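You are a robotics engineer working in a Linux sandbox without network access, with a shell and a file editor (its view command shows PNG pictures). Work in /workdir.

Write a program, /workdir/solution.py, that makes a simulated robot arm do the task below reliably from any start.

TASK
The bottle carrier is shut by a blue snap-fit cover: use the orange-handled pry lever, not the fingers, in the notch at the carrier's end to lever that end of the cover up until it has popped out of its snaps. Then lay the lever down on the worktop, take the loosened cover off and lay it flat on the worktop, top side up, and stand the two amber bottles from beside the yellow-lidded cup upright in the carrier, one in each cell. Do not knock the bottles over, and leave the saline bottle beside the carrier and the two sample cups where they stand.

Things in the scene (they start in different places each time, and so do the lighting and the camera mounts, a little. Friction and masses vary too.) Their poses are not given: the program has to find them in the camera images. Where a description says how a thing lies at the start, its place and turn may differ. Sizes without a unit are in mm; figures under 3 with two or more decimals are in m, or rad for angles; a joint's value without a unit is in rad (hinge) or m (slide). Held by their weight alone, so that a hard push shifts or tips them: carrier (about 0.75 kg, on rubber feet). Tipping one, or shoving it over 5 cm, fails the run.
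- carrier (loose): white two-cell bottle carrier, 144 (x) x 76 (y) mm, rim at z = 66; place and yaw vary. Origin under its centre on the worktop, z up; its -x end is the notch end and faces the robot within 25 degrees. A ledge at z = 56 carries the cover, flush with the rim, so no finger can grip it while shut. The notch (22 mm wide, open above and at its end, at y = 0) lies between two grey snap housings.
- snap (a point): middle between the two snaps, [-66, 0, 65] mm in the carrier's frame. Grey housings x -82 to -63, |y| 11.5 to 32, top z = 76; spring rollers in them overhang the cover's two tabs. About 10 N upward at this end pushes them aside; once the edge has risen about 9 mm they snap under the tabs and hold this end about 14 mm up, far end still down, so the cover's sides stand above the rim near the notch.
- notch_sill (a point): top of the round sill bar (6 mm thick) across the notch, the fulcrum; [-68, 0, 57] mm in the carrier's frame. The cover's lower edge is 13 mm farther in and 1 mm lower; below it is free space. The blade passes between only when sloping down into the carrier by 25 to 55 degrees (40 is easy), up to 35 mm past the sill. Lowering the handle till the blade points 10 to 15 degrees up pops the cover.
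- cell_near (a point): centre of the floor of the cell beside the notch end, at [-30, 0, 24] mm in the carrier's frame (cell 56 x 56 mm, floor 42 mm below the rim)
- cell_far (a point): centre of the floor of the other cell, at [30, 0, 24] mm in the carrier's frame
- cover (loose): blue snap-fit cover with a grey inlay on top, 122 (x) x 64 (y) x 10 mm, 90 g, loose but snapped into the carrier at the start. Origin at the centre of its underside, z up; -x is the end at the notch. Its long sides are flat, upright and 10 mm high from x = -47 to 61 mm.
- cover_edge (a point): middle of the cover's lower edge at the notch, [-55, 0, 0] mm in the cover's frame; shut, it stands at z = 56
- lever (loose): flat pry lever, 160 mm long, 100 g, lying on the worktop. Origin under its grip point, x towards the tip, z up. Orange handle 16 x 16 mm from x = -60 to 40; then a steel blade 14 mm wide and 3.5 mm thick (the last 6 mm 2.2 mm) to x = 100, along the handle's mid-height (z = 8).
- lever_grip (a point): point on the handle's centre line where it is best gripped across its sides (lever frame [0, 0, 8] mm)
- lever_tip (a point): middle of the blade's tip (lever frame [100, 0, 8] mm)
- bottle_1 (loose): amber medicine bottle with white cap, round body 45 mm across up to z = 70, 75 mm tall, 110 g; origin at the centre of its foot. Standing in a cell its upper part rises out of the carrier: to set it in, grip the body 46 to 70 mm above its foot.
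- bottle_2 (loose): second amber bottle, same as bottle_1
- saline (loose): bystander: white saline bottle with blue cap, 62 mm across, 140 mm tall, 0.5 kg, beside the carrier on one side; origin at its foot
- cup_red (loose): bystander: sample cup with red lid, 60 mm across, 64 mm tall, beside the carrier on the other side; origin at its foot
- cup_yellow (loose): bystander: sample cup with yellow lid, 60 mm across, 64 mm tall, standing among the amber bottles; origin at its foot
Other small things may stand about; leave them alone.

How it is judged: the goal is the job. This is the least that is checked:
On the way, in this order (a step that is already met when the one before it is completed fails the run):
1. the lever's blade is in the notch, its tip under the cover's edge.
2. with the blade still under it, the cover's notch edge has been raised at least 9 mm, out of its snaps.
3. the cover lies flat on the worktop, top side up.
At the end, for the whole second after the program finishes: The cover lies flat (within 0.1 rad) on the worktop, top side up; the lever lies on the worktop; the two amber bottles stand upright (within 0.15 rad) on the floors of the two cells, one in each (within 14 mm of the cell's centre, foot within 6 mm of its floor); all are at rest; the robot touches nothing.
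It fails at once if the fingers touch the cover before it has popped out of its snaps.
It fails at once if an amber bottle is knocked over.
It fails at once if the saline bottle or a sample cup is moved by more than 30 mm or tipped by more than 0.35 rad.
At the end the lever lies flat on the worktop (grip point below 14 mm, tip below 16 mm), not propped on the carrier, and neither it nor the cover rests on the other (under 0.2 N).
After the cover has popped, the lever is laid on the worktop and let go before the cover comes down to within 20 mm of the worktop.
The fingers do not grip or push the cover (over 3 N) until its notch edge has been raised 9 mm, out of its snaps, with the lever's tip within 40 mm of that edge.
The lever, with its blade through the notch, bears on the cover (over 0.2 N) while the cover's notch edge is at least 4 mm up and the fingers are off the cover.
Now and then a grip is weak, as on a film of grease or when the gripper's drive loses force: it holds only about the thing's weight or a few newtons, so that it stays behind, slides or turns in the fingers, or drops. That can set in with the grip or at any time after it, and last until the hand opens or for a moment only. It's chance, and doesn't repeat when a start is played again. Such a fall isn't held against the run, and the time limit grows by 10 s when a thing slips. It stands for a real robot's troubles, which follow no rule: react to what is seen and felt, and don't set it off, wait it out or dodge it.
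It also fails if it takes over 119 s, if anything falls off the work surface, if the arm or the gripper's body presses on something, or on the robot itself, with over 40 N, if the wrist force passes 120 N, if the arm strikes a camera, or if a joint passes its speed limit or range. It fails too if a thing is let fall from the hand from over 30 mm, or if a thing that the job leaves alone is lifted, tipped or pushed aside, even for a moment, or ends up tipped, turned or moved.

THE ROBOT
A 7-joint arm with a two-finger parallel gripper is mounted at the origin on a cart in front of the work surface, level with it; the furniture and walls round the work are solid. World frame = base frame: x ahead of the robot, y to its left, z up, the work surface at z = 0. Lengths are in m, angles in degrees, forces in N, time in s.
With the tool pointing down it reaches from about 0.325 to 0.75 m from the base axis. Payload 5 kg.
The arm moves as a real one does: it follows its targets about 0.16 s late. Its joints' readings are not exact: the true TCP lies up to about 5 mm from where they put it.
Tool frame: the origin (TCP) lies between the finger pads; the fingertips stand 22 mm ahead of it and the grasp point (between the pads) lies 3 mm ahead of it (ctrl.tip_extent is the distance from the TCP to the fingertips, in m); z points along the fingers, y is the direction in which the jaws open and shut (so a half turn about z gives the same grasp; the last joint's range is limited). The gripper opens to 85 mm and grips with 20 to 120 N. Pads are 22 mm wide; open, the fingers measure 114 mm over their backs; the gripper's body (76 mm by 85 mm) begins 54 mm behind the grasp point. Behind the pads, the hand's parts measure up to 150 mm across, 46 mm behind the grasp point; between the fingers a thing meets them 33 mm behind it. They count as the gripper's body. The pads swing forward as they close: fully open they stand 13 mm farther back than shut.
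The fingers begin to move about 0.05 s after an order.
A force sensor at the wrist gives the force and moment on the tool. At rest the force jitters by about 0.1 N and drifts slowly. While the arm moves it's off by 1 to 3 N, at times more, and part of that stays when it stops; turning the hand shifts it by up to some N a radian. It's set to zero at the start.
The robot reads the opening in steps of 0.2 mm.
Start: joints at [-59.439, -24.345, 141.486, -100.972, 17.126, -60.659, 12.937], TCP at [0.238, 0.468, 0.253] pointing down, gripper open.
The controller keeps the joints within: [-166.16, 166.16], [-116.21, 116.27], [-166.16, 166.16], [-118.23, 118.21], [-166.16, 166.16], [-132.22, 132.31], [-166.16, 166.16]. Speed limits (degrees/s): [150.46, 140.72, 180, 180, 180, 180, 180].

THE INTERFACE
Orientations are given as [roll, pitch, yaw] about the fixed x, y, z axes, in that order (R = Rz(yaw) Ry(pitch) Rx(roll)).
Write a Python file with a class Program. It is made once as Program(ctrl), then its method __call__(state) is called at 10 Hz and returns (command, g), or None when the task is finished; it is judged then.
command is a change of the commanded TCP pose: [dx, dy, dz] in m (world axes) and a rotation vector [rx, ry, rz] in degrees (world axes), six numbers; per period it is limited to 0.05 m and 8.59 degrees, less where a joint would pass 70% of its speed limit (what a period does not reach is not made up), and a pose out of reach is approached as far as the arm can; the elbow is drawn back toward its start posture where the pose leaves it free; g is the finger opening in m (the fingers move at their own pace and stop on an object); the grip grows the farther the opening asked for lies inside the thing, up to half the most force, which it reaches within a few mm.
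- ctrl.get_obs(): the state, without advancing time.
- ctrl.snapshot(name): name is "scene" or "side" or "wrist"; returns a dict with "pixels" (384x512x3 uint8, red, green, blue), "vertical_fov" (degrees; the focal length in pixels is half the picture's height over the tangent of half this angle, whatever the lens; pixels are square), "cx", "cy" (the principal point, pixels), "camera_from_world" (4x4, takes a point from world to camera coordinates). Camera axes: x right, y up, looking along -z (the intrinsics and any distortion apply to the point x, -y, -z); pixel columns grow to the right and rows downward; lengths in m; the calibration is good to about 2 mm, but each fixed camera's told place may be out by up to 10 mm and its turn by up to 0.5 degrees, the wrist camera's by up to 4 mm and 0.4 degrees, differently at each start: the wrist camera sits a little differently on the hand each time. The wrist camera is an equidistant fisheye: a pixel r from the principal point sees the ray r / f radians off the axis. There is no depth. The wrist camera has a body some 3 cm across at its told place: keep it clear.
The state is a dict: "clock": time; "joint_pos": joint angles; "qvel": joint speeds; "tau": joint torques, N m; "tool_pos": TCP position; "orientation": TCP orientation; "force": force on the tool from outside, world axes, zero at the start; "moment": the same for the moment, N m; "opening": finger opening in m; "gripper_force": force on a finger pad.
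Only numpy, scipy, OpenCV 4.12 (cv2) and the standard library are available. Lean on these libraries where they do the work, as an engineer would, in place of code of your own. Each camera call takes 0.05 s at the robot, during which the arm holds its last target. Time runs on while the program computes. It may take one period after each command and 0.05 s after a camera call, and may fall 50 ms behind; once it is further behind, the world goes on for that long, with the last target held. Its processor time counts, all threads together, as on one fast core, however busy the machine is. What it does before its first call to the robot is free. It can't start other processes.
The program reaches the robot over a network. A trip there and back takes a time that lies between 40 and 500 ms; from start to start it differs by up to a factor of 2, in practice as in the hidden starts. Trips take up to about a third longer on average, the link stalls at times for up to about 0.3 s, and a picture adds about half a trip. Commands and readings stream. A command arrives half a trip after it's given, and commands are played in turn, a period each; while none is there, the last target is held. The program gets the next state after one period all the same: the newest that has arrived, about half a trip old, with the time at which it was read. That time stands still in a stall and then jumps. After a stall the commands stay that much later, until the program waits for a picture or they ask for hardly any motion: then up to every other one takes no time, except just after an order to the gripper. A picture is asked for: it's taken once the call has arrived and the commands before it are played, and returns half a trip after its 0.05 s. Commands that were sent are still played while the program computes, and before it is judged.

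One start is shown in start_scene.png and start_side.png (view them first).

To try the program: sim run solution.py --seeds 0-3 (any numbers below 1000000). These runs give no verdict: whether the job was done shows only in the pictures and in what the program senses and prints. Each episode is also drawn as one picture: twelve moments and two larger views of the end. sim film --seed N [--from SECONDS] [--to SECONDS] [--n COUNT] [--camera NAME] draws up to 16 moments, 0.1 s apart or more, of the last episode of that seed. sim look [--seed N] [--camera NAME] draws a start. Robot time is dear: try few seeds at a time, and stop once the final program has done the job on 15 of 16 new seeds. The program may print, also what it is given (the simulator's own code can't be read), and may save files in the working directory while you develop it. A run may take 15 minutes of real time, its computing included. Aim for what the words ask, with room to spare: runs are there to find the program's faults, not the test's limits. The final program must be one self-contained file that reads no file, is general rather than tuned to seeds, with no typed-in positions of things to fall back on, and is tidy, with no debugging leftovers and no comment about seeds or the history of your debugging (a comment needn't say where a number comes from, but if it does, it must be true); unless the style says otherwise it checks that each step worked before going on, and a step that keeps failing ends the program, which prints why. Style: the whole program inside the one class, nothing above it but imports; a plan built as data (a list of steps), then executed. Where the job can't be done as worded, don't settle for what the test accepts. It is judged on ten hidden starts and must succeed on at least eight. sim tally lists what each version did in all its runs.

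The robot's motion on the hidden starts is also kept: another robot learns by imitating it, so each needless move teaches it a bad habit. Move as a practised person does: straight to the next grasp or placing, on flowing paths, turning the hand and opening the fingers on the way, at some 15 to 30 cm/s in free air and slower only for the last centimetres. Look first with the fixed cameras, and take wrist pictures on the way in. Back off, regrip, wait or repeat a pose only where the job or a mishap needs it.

View /workdir/start_scene.png

View /workdir/start_side.png

```bash
cd /workdir; ls -la; sim --help; sim run --help; sim look --help; sim film --help; nproc; python3 -c "import sys,numpy,scipy,cv2;print(sys.version,numpy.__version__,scipy.__version__,cv2.__version__)"; pip list 2>/dev/null
```

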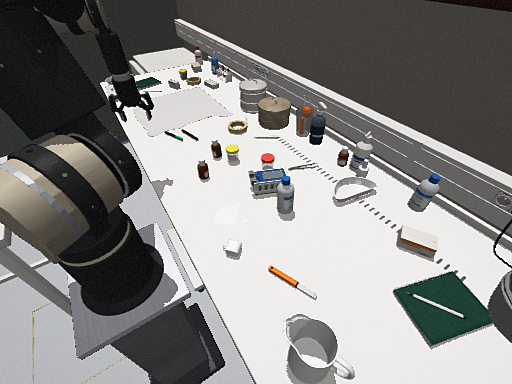

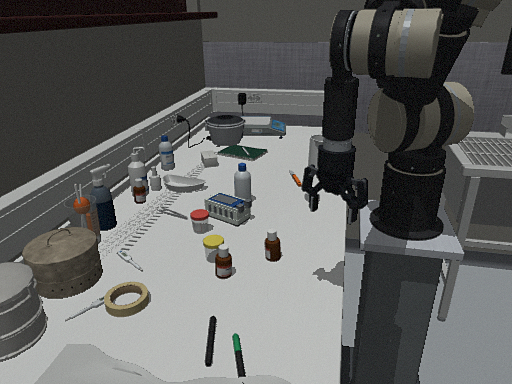

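```text
total 720
drwxr-xr-x  3 agent agent   4096 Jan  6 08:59 .
drwxr-xr-x 23 root  root    4096 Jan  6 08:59 ..
drwxr-xr-x  2 agent agent   4096 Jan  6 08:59 pics
-rw-r--r--  1 agent agent 356717 Jan  1  1970 start_scene.png
-rw-r--r--  1 agent agent 363036 Jan  1  1970 start_side.png
usage: sim [-h] {run,look,film,tally} ...

positional arguments:
  {run,look,film,tally}

options:
  -h, --help            show this help message and exit
usage: sim run [-h] [--seeds SEEDS] [--film] program

positional arguments:
  program

options:
  -h, --help     show this help message and exit
  --seeds SEEDS
  --film
usage: sim look [-h] [--seed SEED] [--camera CAMERA]

options:
  -h, --help       show this help message and exit
  --seed SEED
  --camera CAMERA
usage: sim film [-h] [--seed SEED] [--from START] [--to STOP] [--n N]
                [--camera CAMERA]

options:
  -h, --help       show this help message and exit
  --seed SEED
  --from START
  --to STOP
  --n N
  --camera CAMERA
4
3.13.15 (main, Aug  5 2026, 12:25:43) [GCC 15.3.0] 2.3.5 1.16.1 4.12.0
```

```bash
cd /workdir; for s in 0 1 2; do sim look --seed $s; done; sim look --seed 0 --camera wrist;  ls pics; sim tally
```

```text
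picture: /workdir/pics/look_1.png
picture: /workdir/pics/look_2.png
picture: /workdir/pics/look_3.png
picture: /workdir/pics/look_4.png
look_1.png
look_2.png
look_3.png
look_4.png
no runs yet
```

View /workdir/pics/look_1.png

View /workdir/pics/look_2.png

View /workdir/pics/look_3.png

View /workdir/pics/look_4.png

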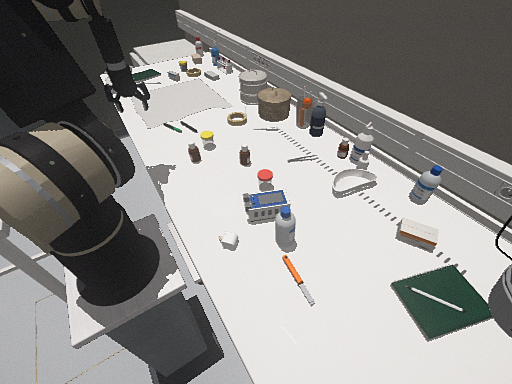

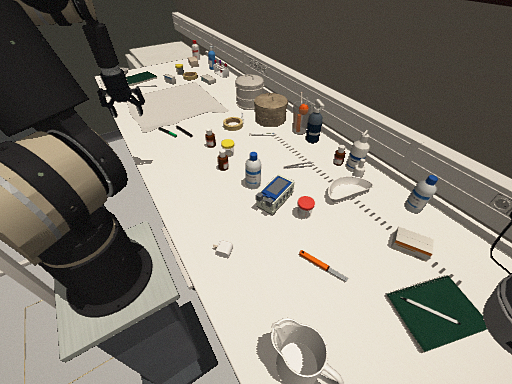

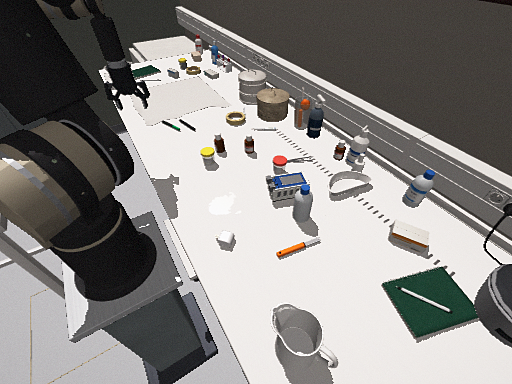

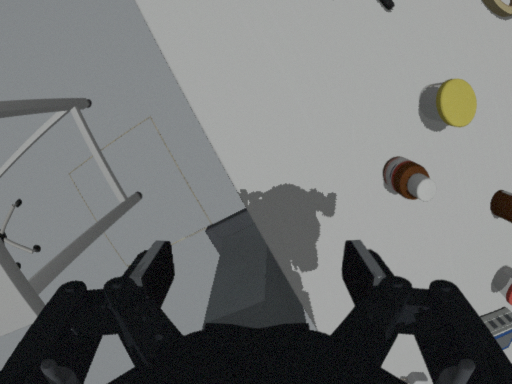

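```bash
cd /workdir; mkdir -p data dev; cat > dev/probe0.py <<'E'
import numpy as np, pickle, time, os
class Program:
    def __init__(s, ctrl):
        s.c=ctrl
    def __call__(s, st):
        d={'st':st,'tip':s.c.tip_extent}
        for n in ('scene','side','wrist'):
            d[n]=s.c.snapshot(n); print(n, s.c.get_obs()['clock'])
        k=len([f for f in os.listdir('/workdir/data') if f.startswith('s0_')])
        pickle.dump(d,open('/workdir/data/s0_%d_%d.pkl'%(k,os.getpid()),'wb'))
        if k==0:
            print(st, [a for a in dir(s.c) if not a.startswith('_')], s.c.tip_extent)
            for n in ('scene','side','wrist'): print({a:b for a,b in d[n].items() if a!='pixels'})
        return None
E
time sim run dev/probe0.py --seeds 0-11; ls data
```

```text
seed 0: ran (2.25 s)
  peaks (forces smoothed over 0.04 s; joint_speed as a share of its limit): {'wrist_N': 0.05, 'joint_speed': 0.0}
  printed:
    scene 0.225
    side 0.5333
    wrist 0.85
    {'clock': 0.0, 'joint_pos': array([ -59.43941198,  -24.34446271,  141.49682649, -100.97452237,
             17.12845496,  -60.66161578,   12.93954308]), 'qvel': array([-0.03578476, -0.01577023, -0.04491156,  0.01497745,  0.00530935,
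            0.03389183,  0.01581778]), 'tau': array([-3.48699133e-02,  6.01621383e+01, -1.12889569e+01,  2.69874805e+01,
           -1.84527051e+00, -3.78836985e-02,  5.03232171e-03]), 'tool_pos': array([0.23758931, 0.46806788, 0.25325626]), 'orientation': array([-1.79997845e+02,  1.21480521e-02,  6.30847085e+01]), 'force': array([0., 0., 0.]), 'moment': array([-0.00300176, -0.00194165, -0.00451512]), 'gripper_force': 0.0, 'opening': 0.085293} ['PlanningError', 'get_obs', 'snapshot', 'tip_extent'] 0.022
    {'vertical_fov': 73.5872780213507, 'cx': 257.70620019775265, 'cy': 188.42742244646269, 'camera_from_world': array([[ 0.8422684 , -0.53837964, -0.02704267, -0.42092786],
           [ 0.39471292,  0.58178838,  0.71114274, -0.24621946],
           [-0.36713166, -0.60964715,  0.70252737, -0.79676025],
           [ 0.        ,  0.        ,  0.        ,  1.        ]])}
    {'vertical_fov': 51.87774834304641, 'cx': 256.6587385299767, 'cy': 192.37448926454223, 'camera_from_world': array([[-0.97144684, -0.23701242, -0.01077725,  0.49470225],
           [ 0.08761466, -0.40058035,  0.91206308, -0.10201903],
           [-0.22048743,  0.88507655,  0.40990828, -1.33824314],
           [ 0.        ,  0.        ,  0.        ,  1.        ]])}
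    {'vertical_fov': 65.70646984690485, 'cx': 260.3976339585861, 'cy': 189.58343962184492, 'camera_from_world': array([[ 8.92597374e-01, -4.50854377e-01,  5.08681162e-04,
            -3.88690939e-03],
           [ 4.34017692e-01,  8.58957713e-01, -2.71698896e-01,
            -4.68725884e-01],
           [ 1.22059701e-01,  2.42738498e-01,  9.62382175e-01,
            -5.22149139e-01],
           [ 0.00000000e+00,  0.00000000e+00,  0.00000000e+00,
             1.00000000e+00]])}
seed 1: ran (2.34 s)
  peaks (forces smoothed over 0.04 s; joint_speed as a share of its limit): {'wrist_N': 0.05, 'joint_speed': 0.0}
  printed:
    scene 0.2417
    side 0.575
    wrist 0.9333
seed 2: ran (2.72 s)
  peaks (forces smoothed over 0.04 s; joint_speed as a share of its limit): {'wrist_N': 0.05, 'joint_speed': 0.0}
  printed:
    scene 0.325
    side 0.7917
    wrist 1.2833
seed 3: ran (2.39 s)
  peaks (forces smoothed over 0.04 s; joint_speed as a share of its limit): {'wrist_N': 0.05, 'joint_speed': 0.0}
  printed:
    scene 0.2583
    side 0.625
    wrist 0.9833
seed 4: ran (2.67 s)
  peaks (forces smoothed over 0.04 s; joint_speed as a share of its limit): {'wrist_N': 0.05, 'joint_speed': 0.0}
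  printed:
    scene 0.3417
    side 0.7417
    wrist 1.2417
seed 5: ran (2.9 s)
  peaks (forces smoothed over 0.04 s; joint_speed as a share of its limit): {'wrist_N': 0.05, 'joint_speed': 0.0}
  printed:
    scene 0.4917
    side 0.9583
    wrist 1.45
seed 6: ran (2.98 s)
  peaks (forces smoothed over 0.04 s; joint_speed as a share of its limit): {'wrist_N': 0.05, 'joint_speed': 0.0}
  printed:
    scene 0.3667
    side 0.8667
    wrist 1.525
seed 7: ran (2.45 s)
  peaks (forces smoothed over 0.04 s; joint_speed as a share of its limit): {'wrist_N': 0.05, 'joint_speed': 0.0}
  printed:
    scene 0.2583
    side 0.6417
    wrist 1.05
seed 8: ran (2.49 s)
  peaks (forces smoothed over 0.04 s; joint_speed as a share of its limit): {'wrist_N': 0.05, 'joint_speed': 0.0}
  printed:
    scene 0.2917
    side 0.675
    wrist 1.0833
seed 9: ran (2.52 s)
  peaks (forces smoothed over 0.04 s; joint_speed as a share of its limit): {'wrist_N': 0.05, 'joint_speed': 0.0}
  printed:
    scene 0.275
    side 0.6583
    wrist 1.1
seed 10: ran (2.15 s)
  peaks (forces smoothed over 0.04 s; joint_speed as a share of its limit): {'wrist_N': 0.05, 'joint_speed': 0.0}
  printed:
    scene 0.2167
    side 0.4833
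    wrist 0.7667
seed 11: ran (2.77 s)
  peaks (forces smoothed over 0.04 s; joint_speed as a share of its limit): {'wrist_N': 0.05, 'joint_speed': 0.0}
  printed:
    scene 0.3667
    side 0.8417
    wrist 1.3
12 run
s0_0_953.pkl
s0_10_1018.pkl
s0_11_1027.pkl
s0_1_954.pkl
s0_2_957.pkl
s0_3_958.pkl
s0_4_985.pkl
s0_5_988.pkl
s0_6_991.pkl
s0_7_994.pkl
s0_8_1021.pkl
s0_9_1024.pkl

real	0m25.094s
user	0m0.027s
sys	0m0.009s
```

```bash
cd /workdir; cat > dev/v0.py <<'E'
import pickle,glob,numpy as np,cv2
from scipy.spatial.transform import Rotation as Ro
fs=sorted(glob.glob('data/s0_*'),key=lambda f:int(f.split('_')[1]))
D=[pickle.load(open(f,'rb')) for f in fs]
def proj(s,P):
    M=s['camera_from_world'];p=P@M[:3,:3].T+M[:3,3];f=192/np.tan(np.radians(s['vertical_fov']/2))
    return np.stack([s['cx']+f*p[...,0]/-p[...,2],s['cy']+f*p[...,1]/p[...,2]],-1)
np.set_printoptions(precision=4,suppress=True)
for d in D:
    st=d['st'];T=np.eye(4);T[:3,:3]=Ro.from_euler('xyz',st['orientation'],degrees=True).as_matrix();T[:3,3]=st['tool_pos']
    X=np.linalg.inv(T)@np.linalg.inv(d['wrist']['camera_from_world'])
    print([np.linalg.inv(d[n]['camera_from_world'])[:3,3] for n in('scene','side')],X[:3,3],Ro.from_matrix(X[:3,:3]).as_euler('xyz',degrees=True),[round(d[n]['vertical_fov'],1) for n in('scene','side','wrist')])
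print(X)
for n in('scene','side'):
    ims=[]
    for d in D:
        xs=np.arange(0.85,0.15,-0.002);ys=np.arange(0.55,-0.55,-0.002)
        X,Y=np.meshgrid(xs,ys,indexing='ij');uv=proj(d[n],np.stack([X,Y,0*X],-1)).astype('f4')
        im=cv2.remap(d[n]['pixels'],uv[...,0],uv[...,1],cv2.INTER_LINEAR)
        for x in np.arange(0.2,0.85,0.1):
            for y in np.arange(-0.5,0.55,0.1): cv2.circle(im,(int((0.55-y)/.002),int((.85-x)/.002)),2 if abs(y)>.01 else 4,(255,0,255),-1)
        ims.append(im)
    cv2.imwrite(f'pics/top_{n}.png',np.vstack([np.hstack(ims[i:i+3]) for i in range(0,12,3)])[...,::-1])
E
python3 dev/v0.py
```

View /workdir/pics/top_scene.png

View /workdir/pics/top_side.png

```text
[array([ 0.1592, -0.5691,  0.7235]), array([0.1944, 1.2608, 0.6469])] [ 0.068   0.0025 -0.1219] [164.2468   0.0313  89.8832] [73.6, 51.9, 65.7]
[array([ 0.1771, -0.5496,  0.7223]), array([0.2121, 1.2654, 0.6706])] [ 0.068   0.0025 -0.1219] [164.2431   0.0326  89.885 ] [73.6, 51.9, 65.7]
[array([ 0.1533, -0.5662,  0.7281]), array([0.2183, 1.2628, 0.6664])] [ 0.068   0.0026 -0.1219] [164.2409   0.0323  89.8879] [73.6, 51.9, 65.7]
[array([ 0.1641, -0.5536,  0.7326]), array([0.194 , 1.2621, 0.6638])] [ 0.068   0.0025 -0.1219] [164.2432   0.0342  89.8831] [73.6, 51.9, 65.7]
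[array([ 0.1702, -0.544 ,  0.7475]), array([0.201 , 1.2653, 0.6713])] [ 0.068   0.0025 -0.1219] [164.2422   0.0336  89.8879] [73.6, 51.9, 65.7]
[array([ 0.168 , -0.5389,  0.7231]), array([0.2209, 1.2548, 0.6587])] [ 0.068   0.0025 -0.1219] [164.2475   0.031   89.8873] [73.6, 51.9, 65.7]
[array([ 0.1779, -0.5379,  0.7482]), array([0.1957, 1.2595, 0.6743])] [ 0.068   0.0025 -0.1219] [164.2424   0.03    89.8844] [73.6, 51.9, 65.7]
[array([ 0.1442, -0.5591,  0.7179]), array([0.1953, 1.244 , 0.6436])] [ 0.068   0.0025 -0.1219] [164.2465   0.0319  89.8831] [73.6, 51.9, 65.7]
[array([ 0.1533, -0.5348,  0.7221]), array([0.2125, 1.2424, 0.6525])] [ 0.068   0.0026 -0.1219] [164.2411   0.0312  89.8899] [73.6, 51.9, 65.7]
[array([ 0.146 , -0.5443,  0.7213]), array([0.2087, 1.2845, 0.6494])] [ 0.068   0.0025 -0.1219] [164.2425   0.0348  89.886 ] [73.6, 51.9, 65.7]
[array([ 0.1466, -0.5473,  0.7409]), array([0.2218, 1.2667, 0.6667])] [ 0.068   0.0025 -0.1219] [164.2399   0.0335  89.8813] [73.6, 51.9, 65.7]
[array([ 0.1458, -0.5443,  0.7413]), array([0.2011, 1.2578, 0.6563])] [ 0.068   0.0025 -0.1219] [164.2439   0.0318  89.8837] [73.6, 51.9, 65.7]
[[ 0.002   0.9624  0.2715  0.068 ]
 [ 1.     -0.0018 -0.0011  0.0025]
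 [-0.0006  0.2715 -0.9624 -0.1219]
 [ 0.      0.      0.      1.    ]]
```

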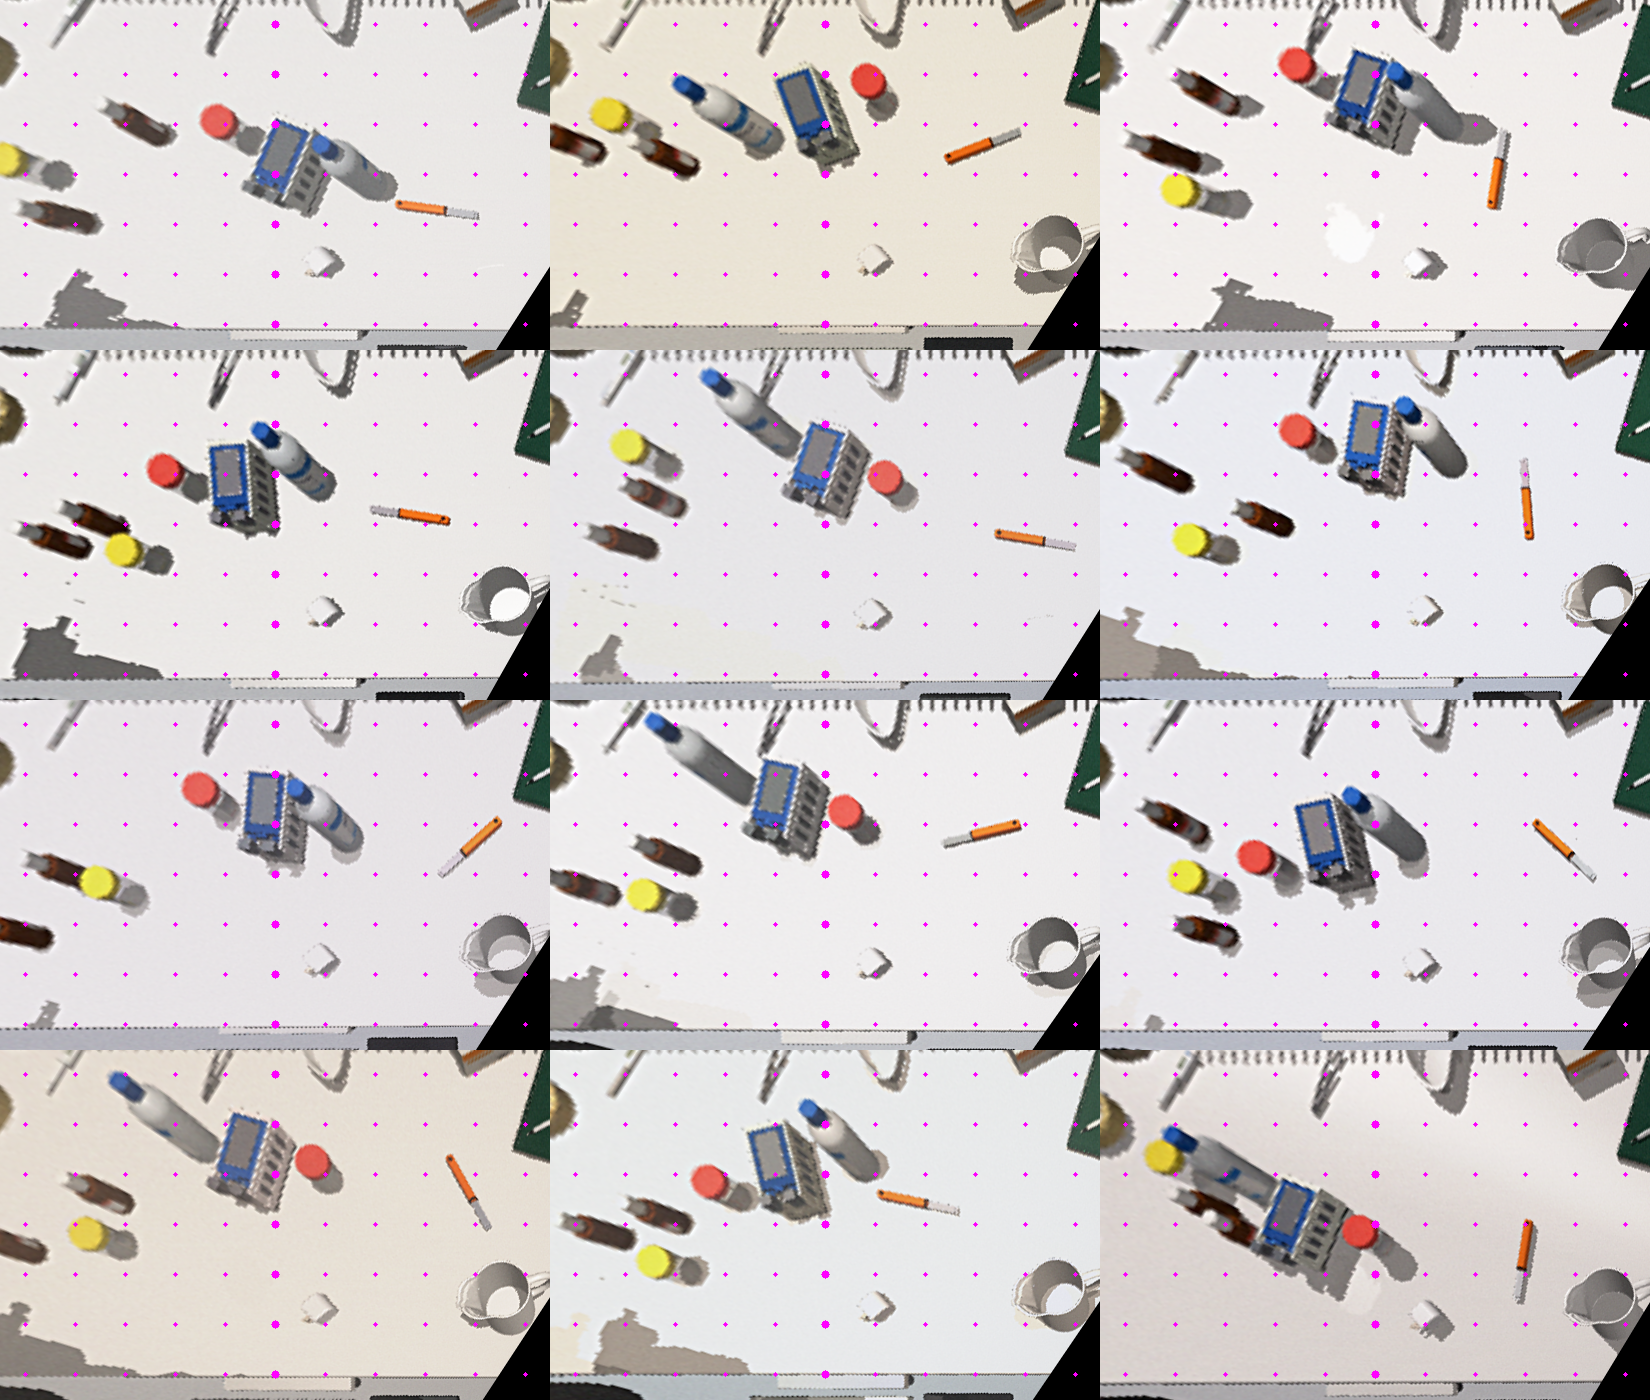

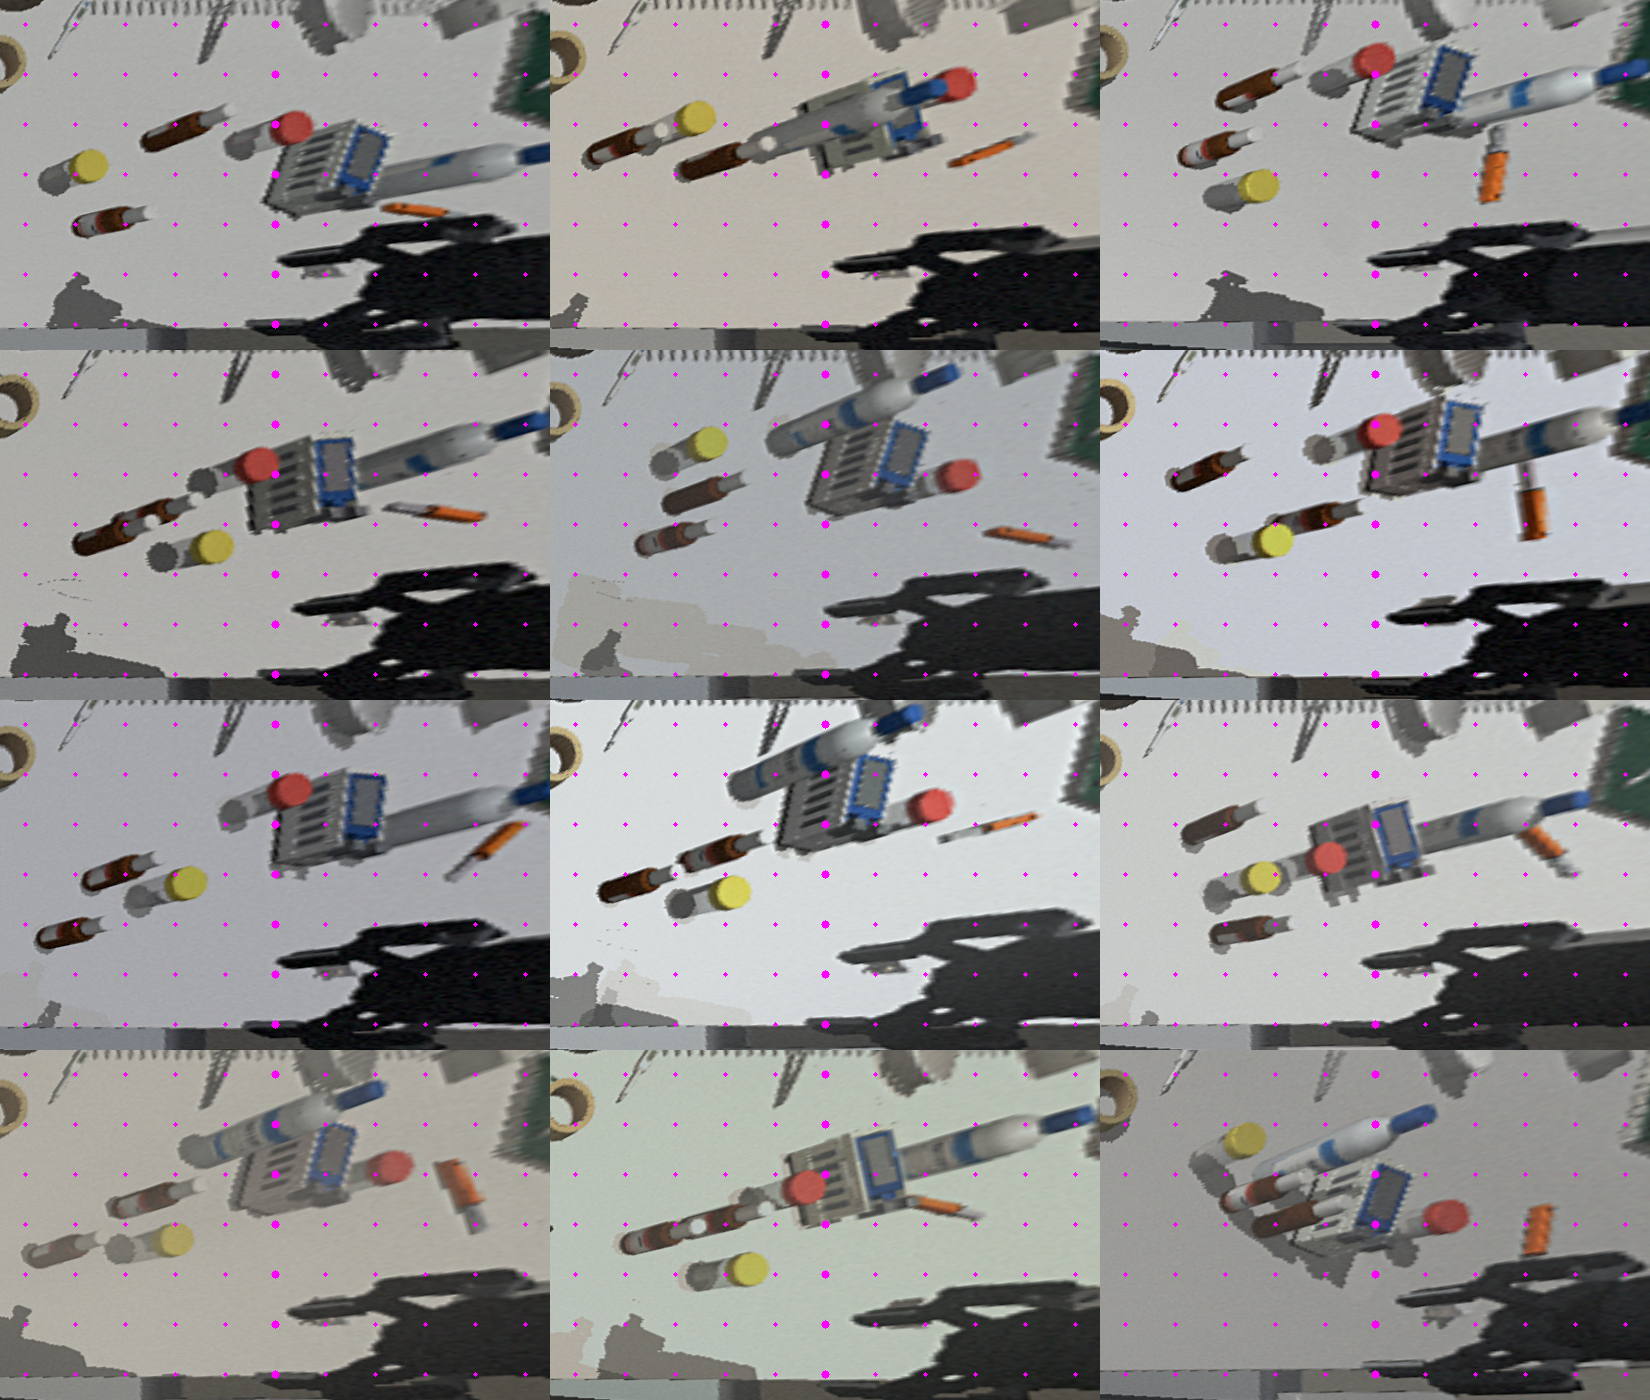

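```bash
cd /workdir; cat > dev/probe1.py <<'E'
import numpy as np, pickle
from scipy.spatial.transform import Rotation as Ro
def R(yaw,pitch=0): return Ro.from_euler('z',yaw,degrees=True)*Ro.from_euler('y',pitch,degrees=True)*Ro.from_euler('x',180,degrees=True)
class Program:
    def __init__(s, ctrl):
        s.c=ctrl; s.gen=s.run(); s.log=[]; s.pics=[]; s.g=0.085
    def __call__(s, st):
        s.st=st
        out=next(s.gen,None)
        if out is None:
            pickle.dump((s.log,s.pics),open('/workdir/data/p1.pkl','wb')); return None
        s.log.append((st,s.p.copy(),s.R.as_matrix(),s.g)); return out
    def go(s,p,Rt,v=.25,w=70):
        p=np.array(p,float);p0=s.p.copy();R0=s.R;rv=(Rt*R0.inv()).as_rotvec()
        n=int(max(np.linalg.norm(p-p0)/v,np.degrees(np.linalg.norm(rv))/w)*15)+1
        for i in range(1,n+1):
            u=i/n;u=u*u*(3-2*u);pn=p0+u*(p-p0);Rn=Ro.from_rotvec(u*rv)*R0
            c=np.r_[pn-s.p,(Rn*s.R.inv()).as_rotvec(degrees=True)];s.p=pn;s.R=Rn
            yield c,s.g
    def wait(s,n):
        for i in range(n): yield np.zeros(6),s.g
    def pic(s,n=4):
        yield from s.wait(n)
        s.pics.append((s.c.snapshot('wrist'),s.c.get_obs(),s.p.copy(),s.R.as_matrix()))
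        print(len(s.pics)-1,s.st['joint_pos'].round(0),(s.c.get_obs()['tool_pos']-s.p).round(4))
    def run(s):
        s.p=s.st['tool_pos'].copy();s.R=Ro.from_euler('xyz',s.st['orientation'],degrees=True)
        yield from s.go([.45,.3,.2],R(30)); yield from s.pic()
        yield from s.go([.47,-.02,.2],R(-15)); yield from s.pic(0); yield from s.pic()
        yield from s.go([.48,-.02,.13],R(-15)); yield from s.pic()
        yield from s.go([.42,0,.13],R(-15)); yield from s.pic()
        yield from s.go([.35,0.01,.135],R(-15,45)); yield from s.pic()
        yield from s.go([.35,0.01,.12],R(-15,-15)); yield from s.pic()
        yield from s.go([.38,-.1,.2],R(-50));
        yield from s.go([.43,-.29,.12],R(-98)); yield from s.pic()
        yield from s.go([.43,-.29,.05],R(-98)); yield from s.pic()
        yield from s.go([.43,-.29,.12],R(0)); s.g=0.05
        yield from s.go([.43,-.29,.12],R(100)); yield from s.pic()
        s.g=0.016
        yield from s.go([.33,-.25,.05],R(0));yield from s.pic()
        s.g=0
        yield from s.go([.33,-.25,.03],R(0));yield from s.wait(6)
        f0=s.st['force'][2]
        for i in range(50):
            s.p[2]-=.0004; yield np.array([0,0,-.0004,0,0,0]),s.g
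            if s.st['force'][2]-f0>6: break
        yield from s.wait(6)
        yield from s.go([.33,-.25,.05],R(0))
E
time sim run dev/probe1.py --seeds 0; cat > dev/v1.py <<'E'
import pickle,numpy as np,cv2
log,pics=pickle.load(open('data/p1.pkl','rb'))
ims=[p[0]['pixels'] for p in pics];ims+=[0*ims[0]]*(12-len(ims))
cv2.imwrite('pics/a.png',np.vstack([np.hstack(ims[i:i+3]) for i in range(0,12,3)])[...,::-1])
np.set_printoptions(precision=4,suppress=True,linewidth=200)
for st,p,R,g in log[:40]+log[-55:]: print(round(st['clock'],2),p,st['tool_pos'],st['force'].round(2),st['moment'].round(3),round(st['opening'],4),round(st['gripper_force'],1))
E
python3 dev/v1.py
```

View /workdir/pics/a.png

```text
seed 0: ran (32.47 s)
  peaks (forces smoothed over 0.04 s; joint_speed as a share of its limit): {'wrist_N': 3.23, 'joint_speed': 0.84}
  printed:
    0 [ -92.  -33.  142. -101.   25.  -55.   10.] [-0.0006  0.001   0.0003]
    1 [-111.  -27.  130. -116.   27.  -50.   15.] [-0.0001  0.0008 -0.0001]
    2 [-114.  -28.  130. -115.   28.  -50.   15.] [0.0001 0.     0.0001]
    3 [-123.  -36.  141. -115.   34.  -41.   11.] [0.0009 0.0018 0.0016]
    4 [-115.  -61.  112. -118.   66.  -60.  -22.] [ 0.0045 -0.0121  0.0001]
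    5 [-139.  -68.  137.  -89.   49.  -95.   -5.] [-0.0002 -0.0173 -0.0031]
    6 [-138. -109.   72. -118.   79. -123.  -48.] [-0.0519 -0.0533  0.031 ]
    7 [-166.  -65.  111.  -93.   76.  -88.   25.] [0.0127 0.0335 0.0416]
    8 [-166.  -77.  109.  -95.   86.  -88.   19.] [0.0158 0.0404 0.0469]
    9 [-129.  -56.  115. -118.   48.  -39. -138.] [0.0165 0.0425 0.0443]
    10 [-146.  -75.  114. -107.   62.  -74.  -61.] [0.0134 0.0418 0.044 ]
seed 0 drawn, picture: /workdir/pics/film_13_0.png
1 run
0.0 [0.2397 0.4664 0.2527] [0.2376 0.4681 0.2533] [0. 0. 0.] [-0.003 -0.002 -0.005] 0.0853 0.0
0.0 [0.2457 0.4616 0.2512] [0.2376 0.4681 0.2533] [0. 0. 0.] [-0.003 -0.002 -0.005] 0.0853 0.0
0.12 [0.2551 0.4542 0.2489] [0.2376 0.4681 0.2533] [ 0.16 -0.01 -0.09] [ 0.005 -0.001 -0.01 ] 0.0853 0.0
0.2 [0.2673 0.4445 0.2458] [0.2376 0.4681 0.2533] [-0.28 -0.03 -0.27] [-0.009  0.01   0.005] 0.0851 0.0
0.27 [0.2819 0.433  0.2421] [0.2379 0.468  0.2532] [-0.28 -0.09 -0.08] [ 0.011  0.027 -0.008] 0.0851 0.0
0.42 [0.2983 0.42   0.238 ] [0.2439 0.4633 0.2515] [-1.66  0.27 -0.09] [ 0.022  0.028 -0.009] 0.0851 0.0
0.5 [0.316  0.406  0.2336] [0.2506 0.4579 0.25  ] [-0.4   0.3   0.55] [0.01  0.014 0.008] 0.0851 0.0
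0.62 [0.3344 0.3914 0.229 ] [0.2626 0.4487 0.2473] [-1.47  0.88 -0.68] [0.011 0.026 0.004] 0.0851 0.0
0.72 [0.3532 0.3766 0.2243] [0.2757 0.4385 0.2442] [-1.61 -0.69 -0.21] [0.017 0.025 0.001] 0.0851 0.0
0.8 [0.3716 0.362  0.2197] [0.2885 0.4284 0.2411] [-1.1   0.62 -1.08] [ 0.005  0.006 -0.001] 0.0851 0.0
0.9 [0.3893 0.348  0.2152] [0.3053 0.4153 0.237 ] [-1.09 -0.91 -0.63] [ 0.001  0.002 -0.009] 0.0851 0.0
1.0 [0.4057 0.3351 0.2111] [0.3231 0.4012 0.2325] [ 0.35  0.46 -1.35] [-0.002  0.022 -0.001] 0.0851 0.0
1.12 [0.4203 0.3235 0.2075] [0.3447 0.384  0.2271] [-1.08  1.34 -0.07] [0.006 0.001 0.   ] 0.0851 0.0
1.2 [0.4325 0.3139 0.2044] [0.3604 0.3706 0.2231] [ 1.81  1.44 -0.89] [-0.01  -0.025  0.004] 0.0851 0.0
1.31 [0.4419 0.3064 0.202 ] [0.3802 0.3547 0.2182] [-2.29  0.71 -1.08] [-0.001 -0.02  -0.011] 0.0851 0.0
1.4 [0.4479 0.3017 0.2005] [0.3959 0.342  0.2142] [ 0.46  2.16 -0.98] [ 0.023 -0.008  0.007] 0.0851 0.0
1.5 [0.45 0.3  0.2 ] [0.4116 0.3291 0.2101] [ 1.1   1.36 -0.25] [-0.003 -0.023  0.01 ] 0.0851 0.0
1.61 [0.45 0.3  0.2 ] [0.4264 0.3168 0.2062] [0.75 1.62 0.8 ] [-0.034 -0.036 -0.009] 0.0851 0.0
1.69 [0.45 0.3  0.2 ] [0.4358 0.309  0.2037] [ 0.61 -0.93 -0.93] [-0.021 -0.02   0.014] 0.0851 0.0
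1.8 [0.45 0.3  0.2 ] [0.4448 0.3016 0.2013] [ 0.22 -0.14 -0.54] [-0.04  -0.041 -0.003] 0.0851 0.0
1.88 [0.45 0.3  0.2 ] [0.4484 0.2991 0.2002] [ 1.21 -0.54 -0.64] [-0.024 -0.043 -0.001] 0.0851 0.0
2.0 [0.4501 0.2977 0.2   ] [0.4495 0.2995 0.1999] [ 0.77 -0.26 -0.18] [-0.011 -0.042 -0.007] 0.0851 0.0
2.45 [0.4506 0.291  0.2   ] [0.4498 0.3004 0.2002] [ 0.24  0.23 -0.56] [-0.011 -0.009  0.007] 0.0851 0.0
2.55 [0.4512 0.2806 0.2   ] [0.45   0.3001 0.2002] [ 0.41 -0.27 -0.61] [-0.013 -0.014 -0.013] 0.0851 0.0
2.64 [0.4521 0.2667 0.2   ] [0.4502 0.3001 0.2002] [ 0.5 -0.1 -0.7] [-0.012 -0.017 -0.011] 0.0851 0.0
2.75 [0.4531 0.25   0.2   ] [0.4503 0.2981 0.1998] [ 0.77  0.81 -1.06] [ 0.016 -0.022  0.001] 0.0851 0.0
2.85 [0.4543 0.2309 0.2   ] [0.45   0.2924 0.1992] [ 0.65 -0.78  0.34] [ 0.016 -0.002 -0.009] 0.0851 0.0
2.95 [0.4556 0.2098 0.2   ] [0.4509 0.2828 0.1995] [1.25 0.38 0.56] [ 0.025 -0.015 -0.002] 0.0851 0.0
3.05 [0.457  0.1874 0.2   ] [0.4522 0.2704 0.2002] [ 0.48 -1.16  1.16] [ 0.001 -0.037 -0.02 ] 0.0851 0.0
3.15 [0.4585 0.1639 0.2   ] [0.4534 0.2554 0.2005] [ 1.07  0.32 -0.65] [ 0.009 -0.019 -0.008] 0.0851 0.0
3.23 [0.46 0.14 0.2 ] [0.4541 0.2423 0.2005] [ 0.41 -1.86  0.45] [ 0.007 -0.015  0.005] 0.0851 0.0
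3.35 [0.4615 0.1161 0.2   ] [0.4558 0.2176 0.2004] [-0.05 -2.33  0.17] [-0.016 -0.01   0.003] 0.0851 0.0
3.44 [0.463  0.0926 0.2   ] [0.4571 0.1977 0.2004] [ 0.31 -0.34  1.39] [-0.001 -0.012 -0.009] 0.0851 0.0
3.52 [0.4644 0.0702 0.2   ] [0.4583 0.1788 0.2004] [ 1.9  -0.29 -1.49] [-0.006 -0.035 -0.002] 0.0851 0.0
3.65 [0.4657 0.0491 0.2   ] [0.4602 0.1495 0.2004] [-0.51 -0.59 -1.18] [-0.004 -0.024 -0.005] 0.0851 0.0
3.75 [0.4669 0.03   0.2   ] [0.4617 0.1257 0.2003] [ 0.75 -0.57 -0.65] [-0.026 -0.027  0.004] 0.0851 0.0
3.85 [0.4679 0.0133 0.2   ] [0.4632 0.1022 0.2002] [ 2.4  -1.08  0.34] [-0.039 -0.01   0.001] 0.0851 0.0
3.95 [ 0.4688 -0.0006  0.2   ] [0.4646 0.0793 0.2002] [ 0.87  0.17 -0.98] [-0.038 -0.02  -0.007] 0.0851 0.0
4.04 [ 0.4694 -0.011   0.2   ] [0.4657 0.0594 0.2002] [ 0.65 -1.15  1.14] [-0.034 -0.021  0.003] 0.0851 0.0
4.15 [ 0.4699 -0.0177  0.2   ] [0.4671 0.0377 0.2003] [ 1.31 -2.43 -0.75] [-0.021 -0.015 -0.016] 0.0851 0.0
25.27 [ 0.33  -0.25   0.028] [ 0.3439 -0.2087  0.0741] [ 0.72 -1.23 -0.69] [-0.06  -0.256 -0.   ] 0.0 0.0
25.38 [ 0.33   -0.25    0.0276] [ 0.3435 -0.209   0.0736] [ 0.5  -0.57 -0.73] [-0.061 -0.282 -0.004] 0.0 0.0
25.48 [ 0.33   -0.25    0.0272] [ 0.3433 -0.209   0.0731] [ 0.8  -0.48 -0.36] [-0.06  -0.268 -0.008] 0.0 0.0
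25.58 [ 0.33   -0.25    0.0268] [ 0.3433 -0.209   0.0728] [ 1.2  -0.73 -0.65] [-0.057 -0.265  0.009] 0.0 0.0
25.67 [ 0.33   -0.25    0.0264] [ 0.3434 -0.209   0.0725] [ 0.67 -0.71 -0.16] [-0.054 -0.271 -0.001] 0.0 0.0
25.77 [ 0.33  -0.25   0.026] [ 0.3435 -0.2089  0.0721] [ 0.67 -0.39  0.13] [-0.039 -0.259 -0.006] 0.0 0.0
25.87 [ 0.33   -0.25    0.0256] [ 0.3434 -0.209   0.0718] [ 0.62 -0.68 -0.12] [-0.045 -0.262 -0.003] 0.0 0.0
25.98 [ 0.33   -0.25    0.0252] [ 0.3434 -0.209   0.0713] [ 0.29 -0.67  0.14] [-0.053 -0.271 -0.003] 0.0 0.0
26.08 [ 0.33   -0.25    0.0248] [ 0.3434 -0.209   0.0709] [ 0.51 -0.67  0.29] [-0.051 -0.251 -0.004] 0.0 0.0
26.16 [ 0.33   -0.25    0.0244] [ 0.3434 -0.209   0.0706] [ 0.91 -1.11 -0.57] [-0.064 -0.255 -0.003] 0.0 0.0
26.28 [ 0.33  -0.25   0.024] [ 0.3434 -0.209   0.0701] [ 0.49 -0.54 -0.32] [-0.081 -0.255  0.002] 0.0 0.0
26.38 [ 0.33   -0.25    0.0236] [ 0.3434 -0.209   0.0697] [ 0.33 -1.29 -0.53] [-0.055 -0.264  0.003] 0.0 0.0
26.48 [ 0.33   -0.25    0.0232] [ 0.3434 -0.209   0.0693] [ 0.6  -0.91 -0.17] [-0.049 -0.258  0.004] 0.0 0.0
26.58 [ 0.33   -0.25    0.0228] [ 0.3434 -0.209   0.0689] [ 0.3  -0.93 -0.33] [-0.054 -0.252  0.004] 0.0 0.0
26.67 [ 0.33   -0.25    0.0224] [ 0.3434 -0.209   0.0685] [ 0.55 -0.66 -0.42] [-0.065 -0.253 -0.003] 0.0 0.0
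26.77 [ 0.33  -0.25   0.022] [ 0.3434 -0.209   0.0681] [ 0.35 -0.95 -0.73] [-0.079 -0.269 -0.007] 0.0 0.0
26.88 [ 0.33   -0.25    0.0216] [ 0.3434 -0.209   0.0677] [ 0.35 -1.02 -0.43] [-0.07  -0.273  0.007] 0.0 0.0
26.92 [ 0.33   -0.25    0.0212] [ 0.3434 -0.209   0.0675] [ 0.54 -0.86 -0.62] [-0.058 -0.26   0.005] 0.0 0.0
26.92 [ 0.33   -0.25    0.0208] [ 0.3434 -0.209   0.0675] [ 0.54 -0.86 -0.62] [-0.058 -0.26   0.005] 0.0 0.0
27.18 [ 0.33   -0.25    0.0204] [ 0.3434 -0.209   0.0665] [ 0.69 -0.83 -0.38] [-0.062 -0.262 -0.001] 0.0 0.0
27.27 [ 0.33 -0.25  0.02] [ 0.3435 -0.209   0.0661] [ 1.05 -0.67 -0.65] [-0.062 -0.282 -0.007] 0.0 0.0
27.38 [ 0.33   -0.25    0.0196] [ 0.3435 -0.209   0.0658] [ 0.77 -0.63 -0.76] [-0.049 -0.278 -0.009] 0.0 0.0
27.47 [ 0.33   -0.25    0.0192] [ 0.3434 -0.209   0.0654] [ 0.75 -0.42 -0.18] [-0.065 -0.275 -0.002] 0.0 0.0
27.58 [ 0.33   -0.25    0.0188] [ 0.3434 -0.209   0.0649] [ 0.85 -0.41 -0.21] [-0.054 -0.265 -0.006] 0.0 0.0
27.68 [ 0.33   -0.25    0.0184] [ 0.3434 -0.209   0.0646] [ 0.52 -0.31 -0.68] [-0.051 -0.267  0.002] 0.0 0.0
27.78 [ 0.33  -0.25   0.018] [ 0.3434 -0.209   0.0642] [ 0.54 -0.28 -0.28] [-0.059 -0.261  0.005] 0.0 0.0
27.88 [ 0.33   -0.25    0.0176] [ 0.3434 -0.209   0.0638] [ 0.47 -0.58 -0.59] [-0.054 -0.256 -0.004] 0.0 0.0
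27.98 [ 0.33   -0.25    0.0172] [ 0.3434 -0.209   0.0634] [ 0.23 -0.79 -0.43] [-0.065 -0.248 -0.006] 0.0 0.0
28.06 [ 0.33   -0.25    0.0168] [ 0.3434 -0.209   0.0631] [ 0.78 -0.69 -0.05] [-0.061 -0.268  0.004] 0.0 0.0
28.18 [ 0.33   -0.25    0.0164] [ 0.3434 -0.209   0.0626] [ 0.45 -0.57 -0.54] [-0.056 -0.254 -0.007] 0.0 0.0
28.27 [ 0.33  -0.25   0.016] [ 0.3434 -0.209   0.0622] [ 0.23 -0.43 -0.81] [-0.064 -0.263 -0.001] 0.0 0.0
28.38 [ 0.33   -0.25    0.0156] [ 0.3435 -0.209   0.0618] [ 0.97 -0.62 -0.08] [-0.053 -0.267 -0.003] 0.0 0.0
28.42 [ 0.33   -0.25    0.0152] [ 0.3434 -0.209   0.0616] [ 0.26 -0.47  0.12] [-0.051 -0.268 -0.001] 0.0 0.0
28.42 [ 0.33   -0.25    0.0148] [ 0.3434 -0.209   0.0616] [ 0.26 -0.47  0.12] [-0.051 -0.268 -0.001] 0.0 0.0
28.68 [ 0.33   -0.25    0.0144] [ 0.3434 -0.209   0.0606] [ 1.03 -0.62 -0.12] [-0.06  -0.274 -0.021] 0.0 0.0
28.78 [ 0.33  -0.25   0.014] [ 0.3434 -0.2089  0.0602] [ 0.71 -0.46 -0.14] [-0.041 -0.279 -0.003] 0.0 0.0
28.88 [ 0.33   -0.25    0.0136] [ 0.3435 -0.2089  0.0599] [ 0.47 -0.46 -0.51] [-0.045 -0.263 -0.013] 0.0 0.0
28.98 [ 0.33   -0.25    0.0132] [ 0.3435 -0.209   0.0596] [ 1.02 -0.07 -0.26] [-0.063 -0.27   0.006] 0.0 0.0
29.08 [ 0.33   -0.25    0.0128] [ 0.3434 -0.209   0.0591] [ 0.68 -0.5  -0.19] [-0.042 -0.27  -0.009] 0.0 0.0
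29.18 [ 0.33   -0.25    0.0124] [ 0.3434 -0.209   0.0587] [ 0.46 -0.81 -0.49] [-0.058 -0.268 -0.006] 0.0 0.0
29.28 [ 0.33  -0.25   0.012] [ 0.3434 -0.209   0.0584] [ 0.49 -0.98 -0.68] [-0.073 -0.272 -0.   ] 0.0 0.0
29.38 [ 0.33   -0.25    0.0116] [ 0.3434 -0.209   0.058 ] [ 0.74 -0.93 -0.48] [-0.063 -0.265  0.003] 0.0 0.0
29.48 [ 0.33   -0.25    0.0112] [ 0.3435 -0.2089  0.0576] [ 0.97 -0.56 -0.63] [-0.066 -0.273 -0.009] 0.0 0.0
29.57 [ 0.33   -0.25    0.0108] [ 0.3434 -0.2089  0.0572] [ 0.44 -0.76 -0.48] [-0.061 -0.269  0.008] 0.0 0.0
29.66 [ 0.33   -0.25    0.0104] [ 0.3434 -0.209   0.0569] [ 0.8  -0.75 -0.86] [-0.062 -0.264 -0.004] 0.0 0.0
29.77 [ 0.33 -0.25  0.01] [ 0.3434 -0.209   0.0564] [ 0.5  -0.15 -0.38] [-0.055 -0.262 -0.005] 0.0 0.0
29.87 [ 0.33 -0.25  0.01] [ 0.3434 -0.209   0.056 ] [ 0.6  -0.44 -0.52] [-0.048 -0.264 -0.008] 0.0 0.0
29.98 [ 0.33 -0.25  0.01] [ 0.3434 -0.209   0.0556] [ 0.77  0.05 -0.5 ] [-0.045 -0.257  0.002] 0.0 0.0
30.07 [ 0.33 -0.25  0.01] [ 0.3434 -0.209   0.0552] [ 0.89 -0.62 -0.27] [-0.056 -0.258  0.002] 0.0 0.0
30.15 [ 0.33 -0.25  0.01] [ 0.3435 -0.2089  0.0549] [ 0.49 -0.71 -0.09] [-0.057 -0.281 -0.005] 0.0 0.0
30.15 [ 0.33 -0.25  0.01] [ 0.3435 -0.2089  0.0549] [ 0.49 -0.71 -0.09] [-0.057 -0.281 -0.005] 0.0 0.0
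30.38 [ 0.33 -0.25  0.01] [ 0.3434 -0.209   0.0541] [ 1.08 -0.4  -0.63] [-0.064 -0.28  -0.017] 0.0 0.0
30.48 [ 0.33   -0.25    0.0204] [ 0.3434 -0.209   0.0539] [ 1.01 -0.54 -0.36] [-0.049 -0.277 -0.001] 0.0 0.0
30.57 [ 0.33   -0.25    0.0396] [ 0.3434 -0.209   0.0539] [ 0.96 -0.86 -0.43] [-0.059 -0.275 -0.012] 0.0 0.0
30.68 [ 0.33 -0.25  0.05] [ 0.3435 -0.209   0.0539] [ 0.88 -0.64 -0.17] [-0.044 -0.286 -0.013] 0.0 0.0

real	0m48.596s
user	0m0.030s
sys	0m0.030s
```

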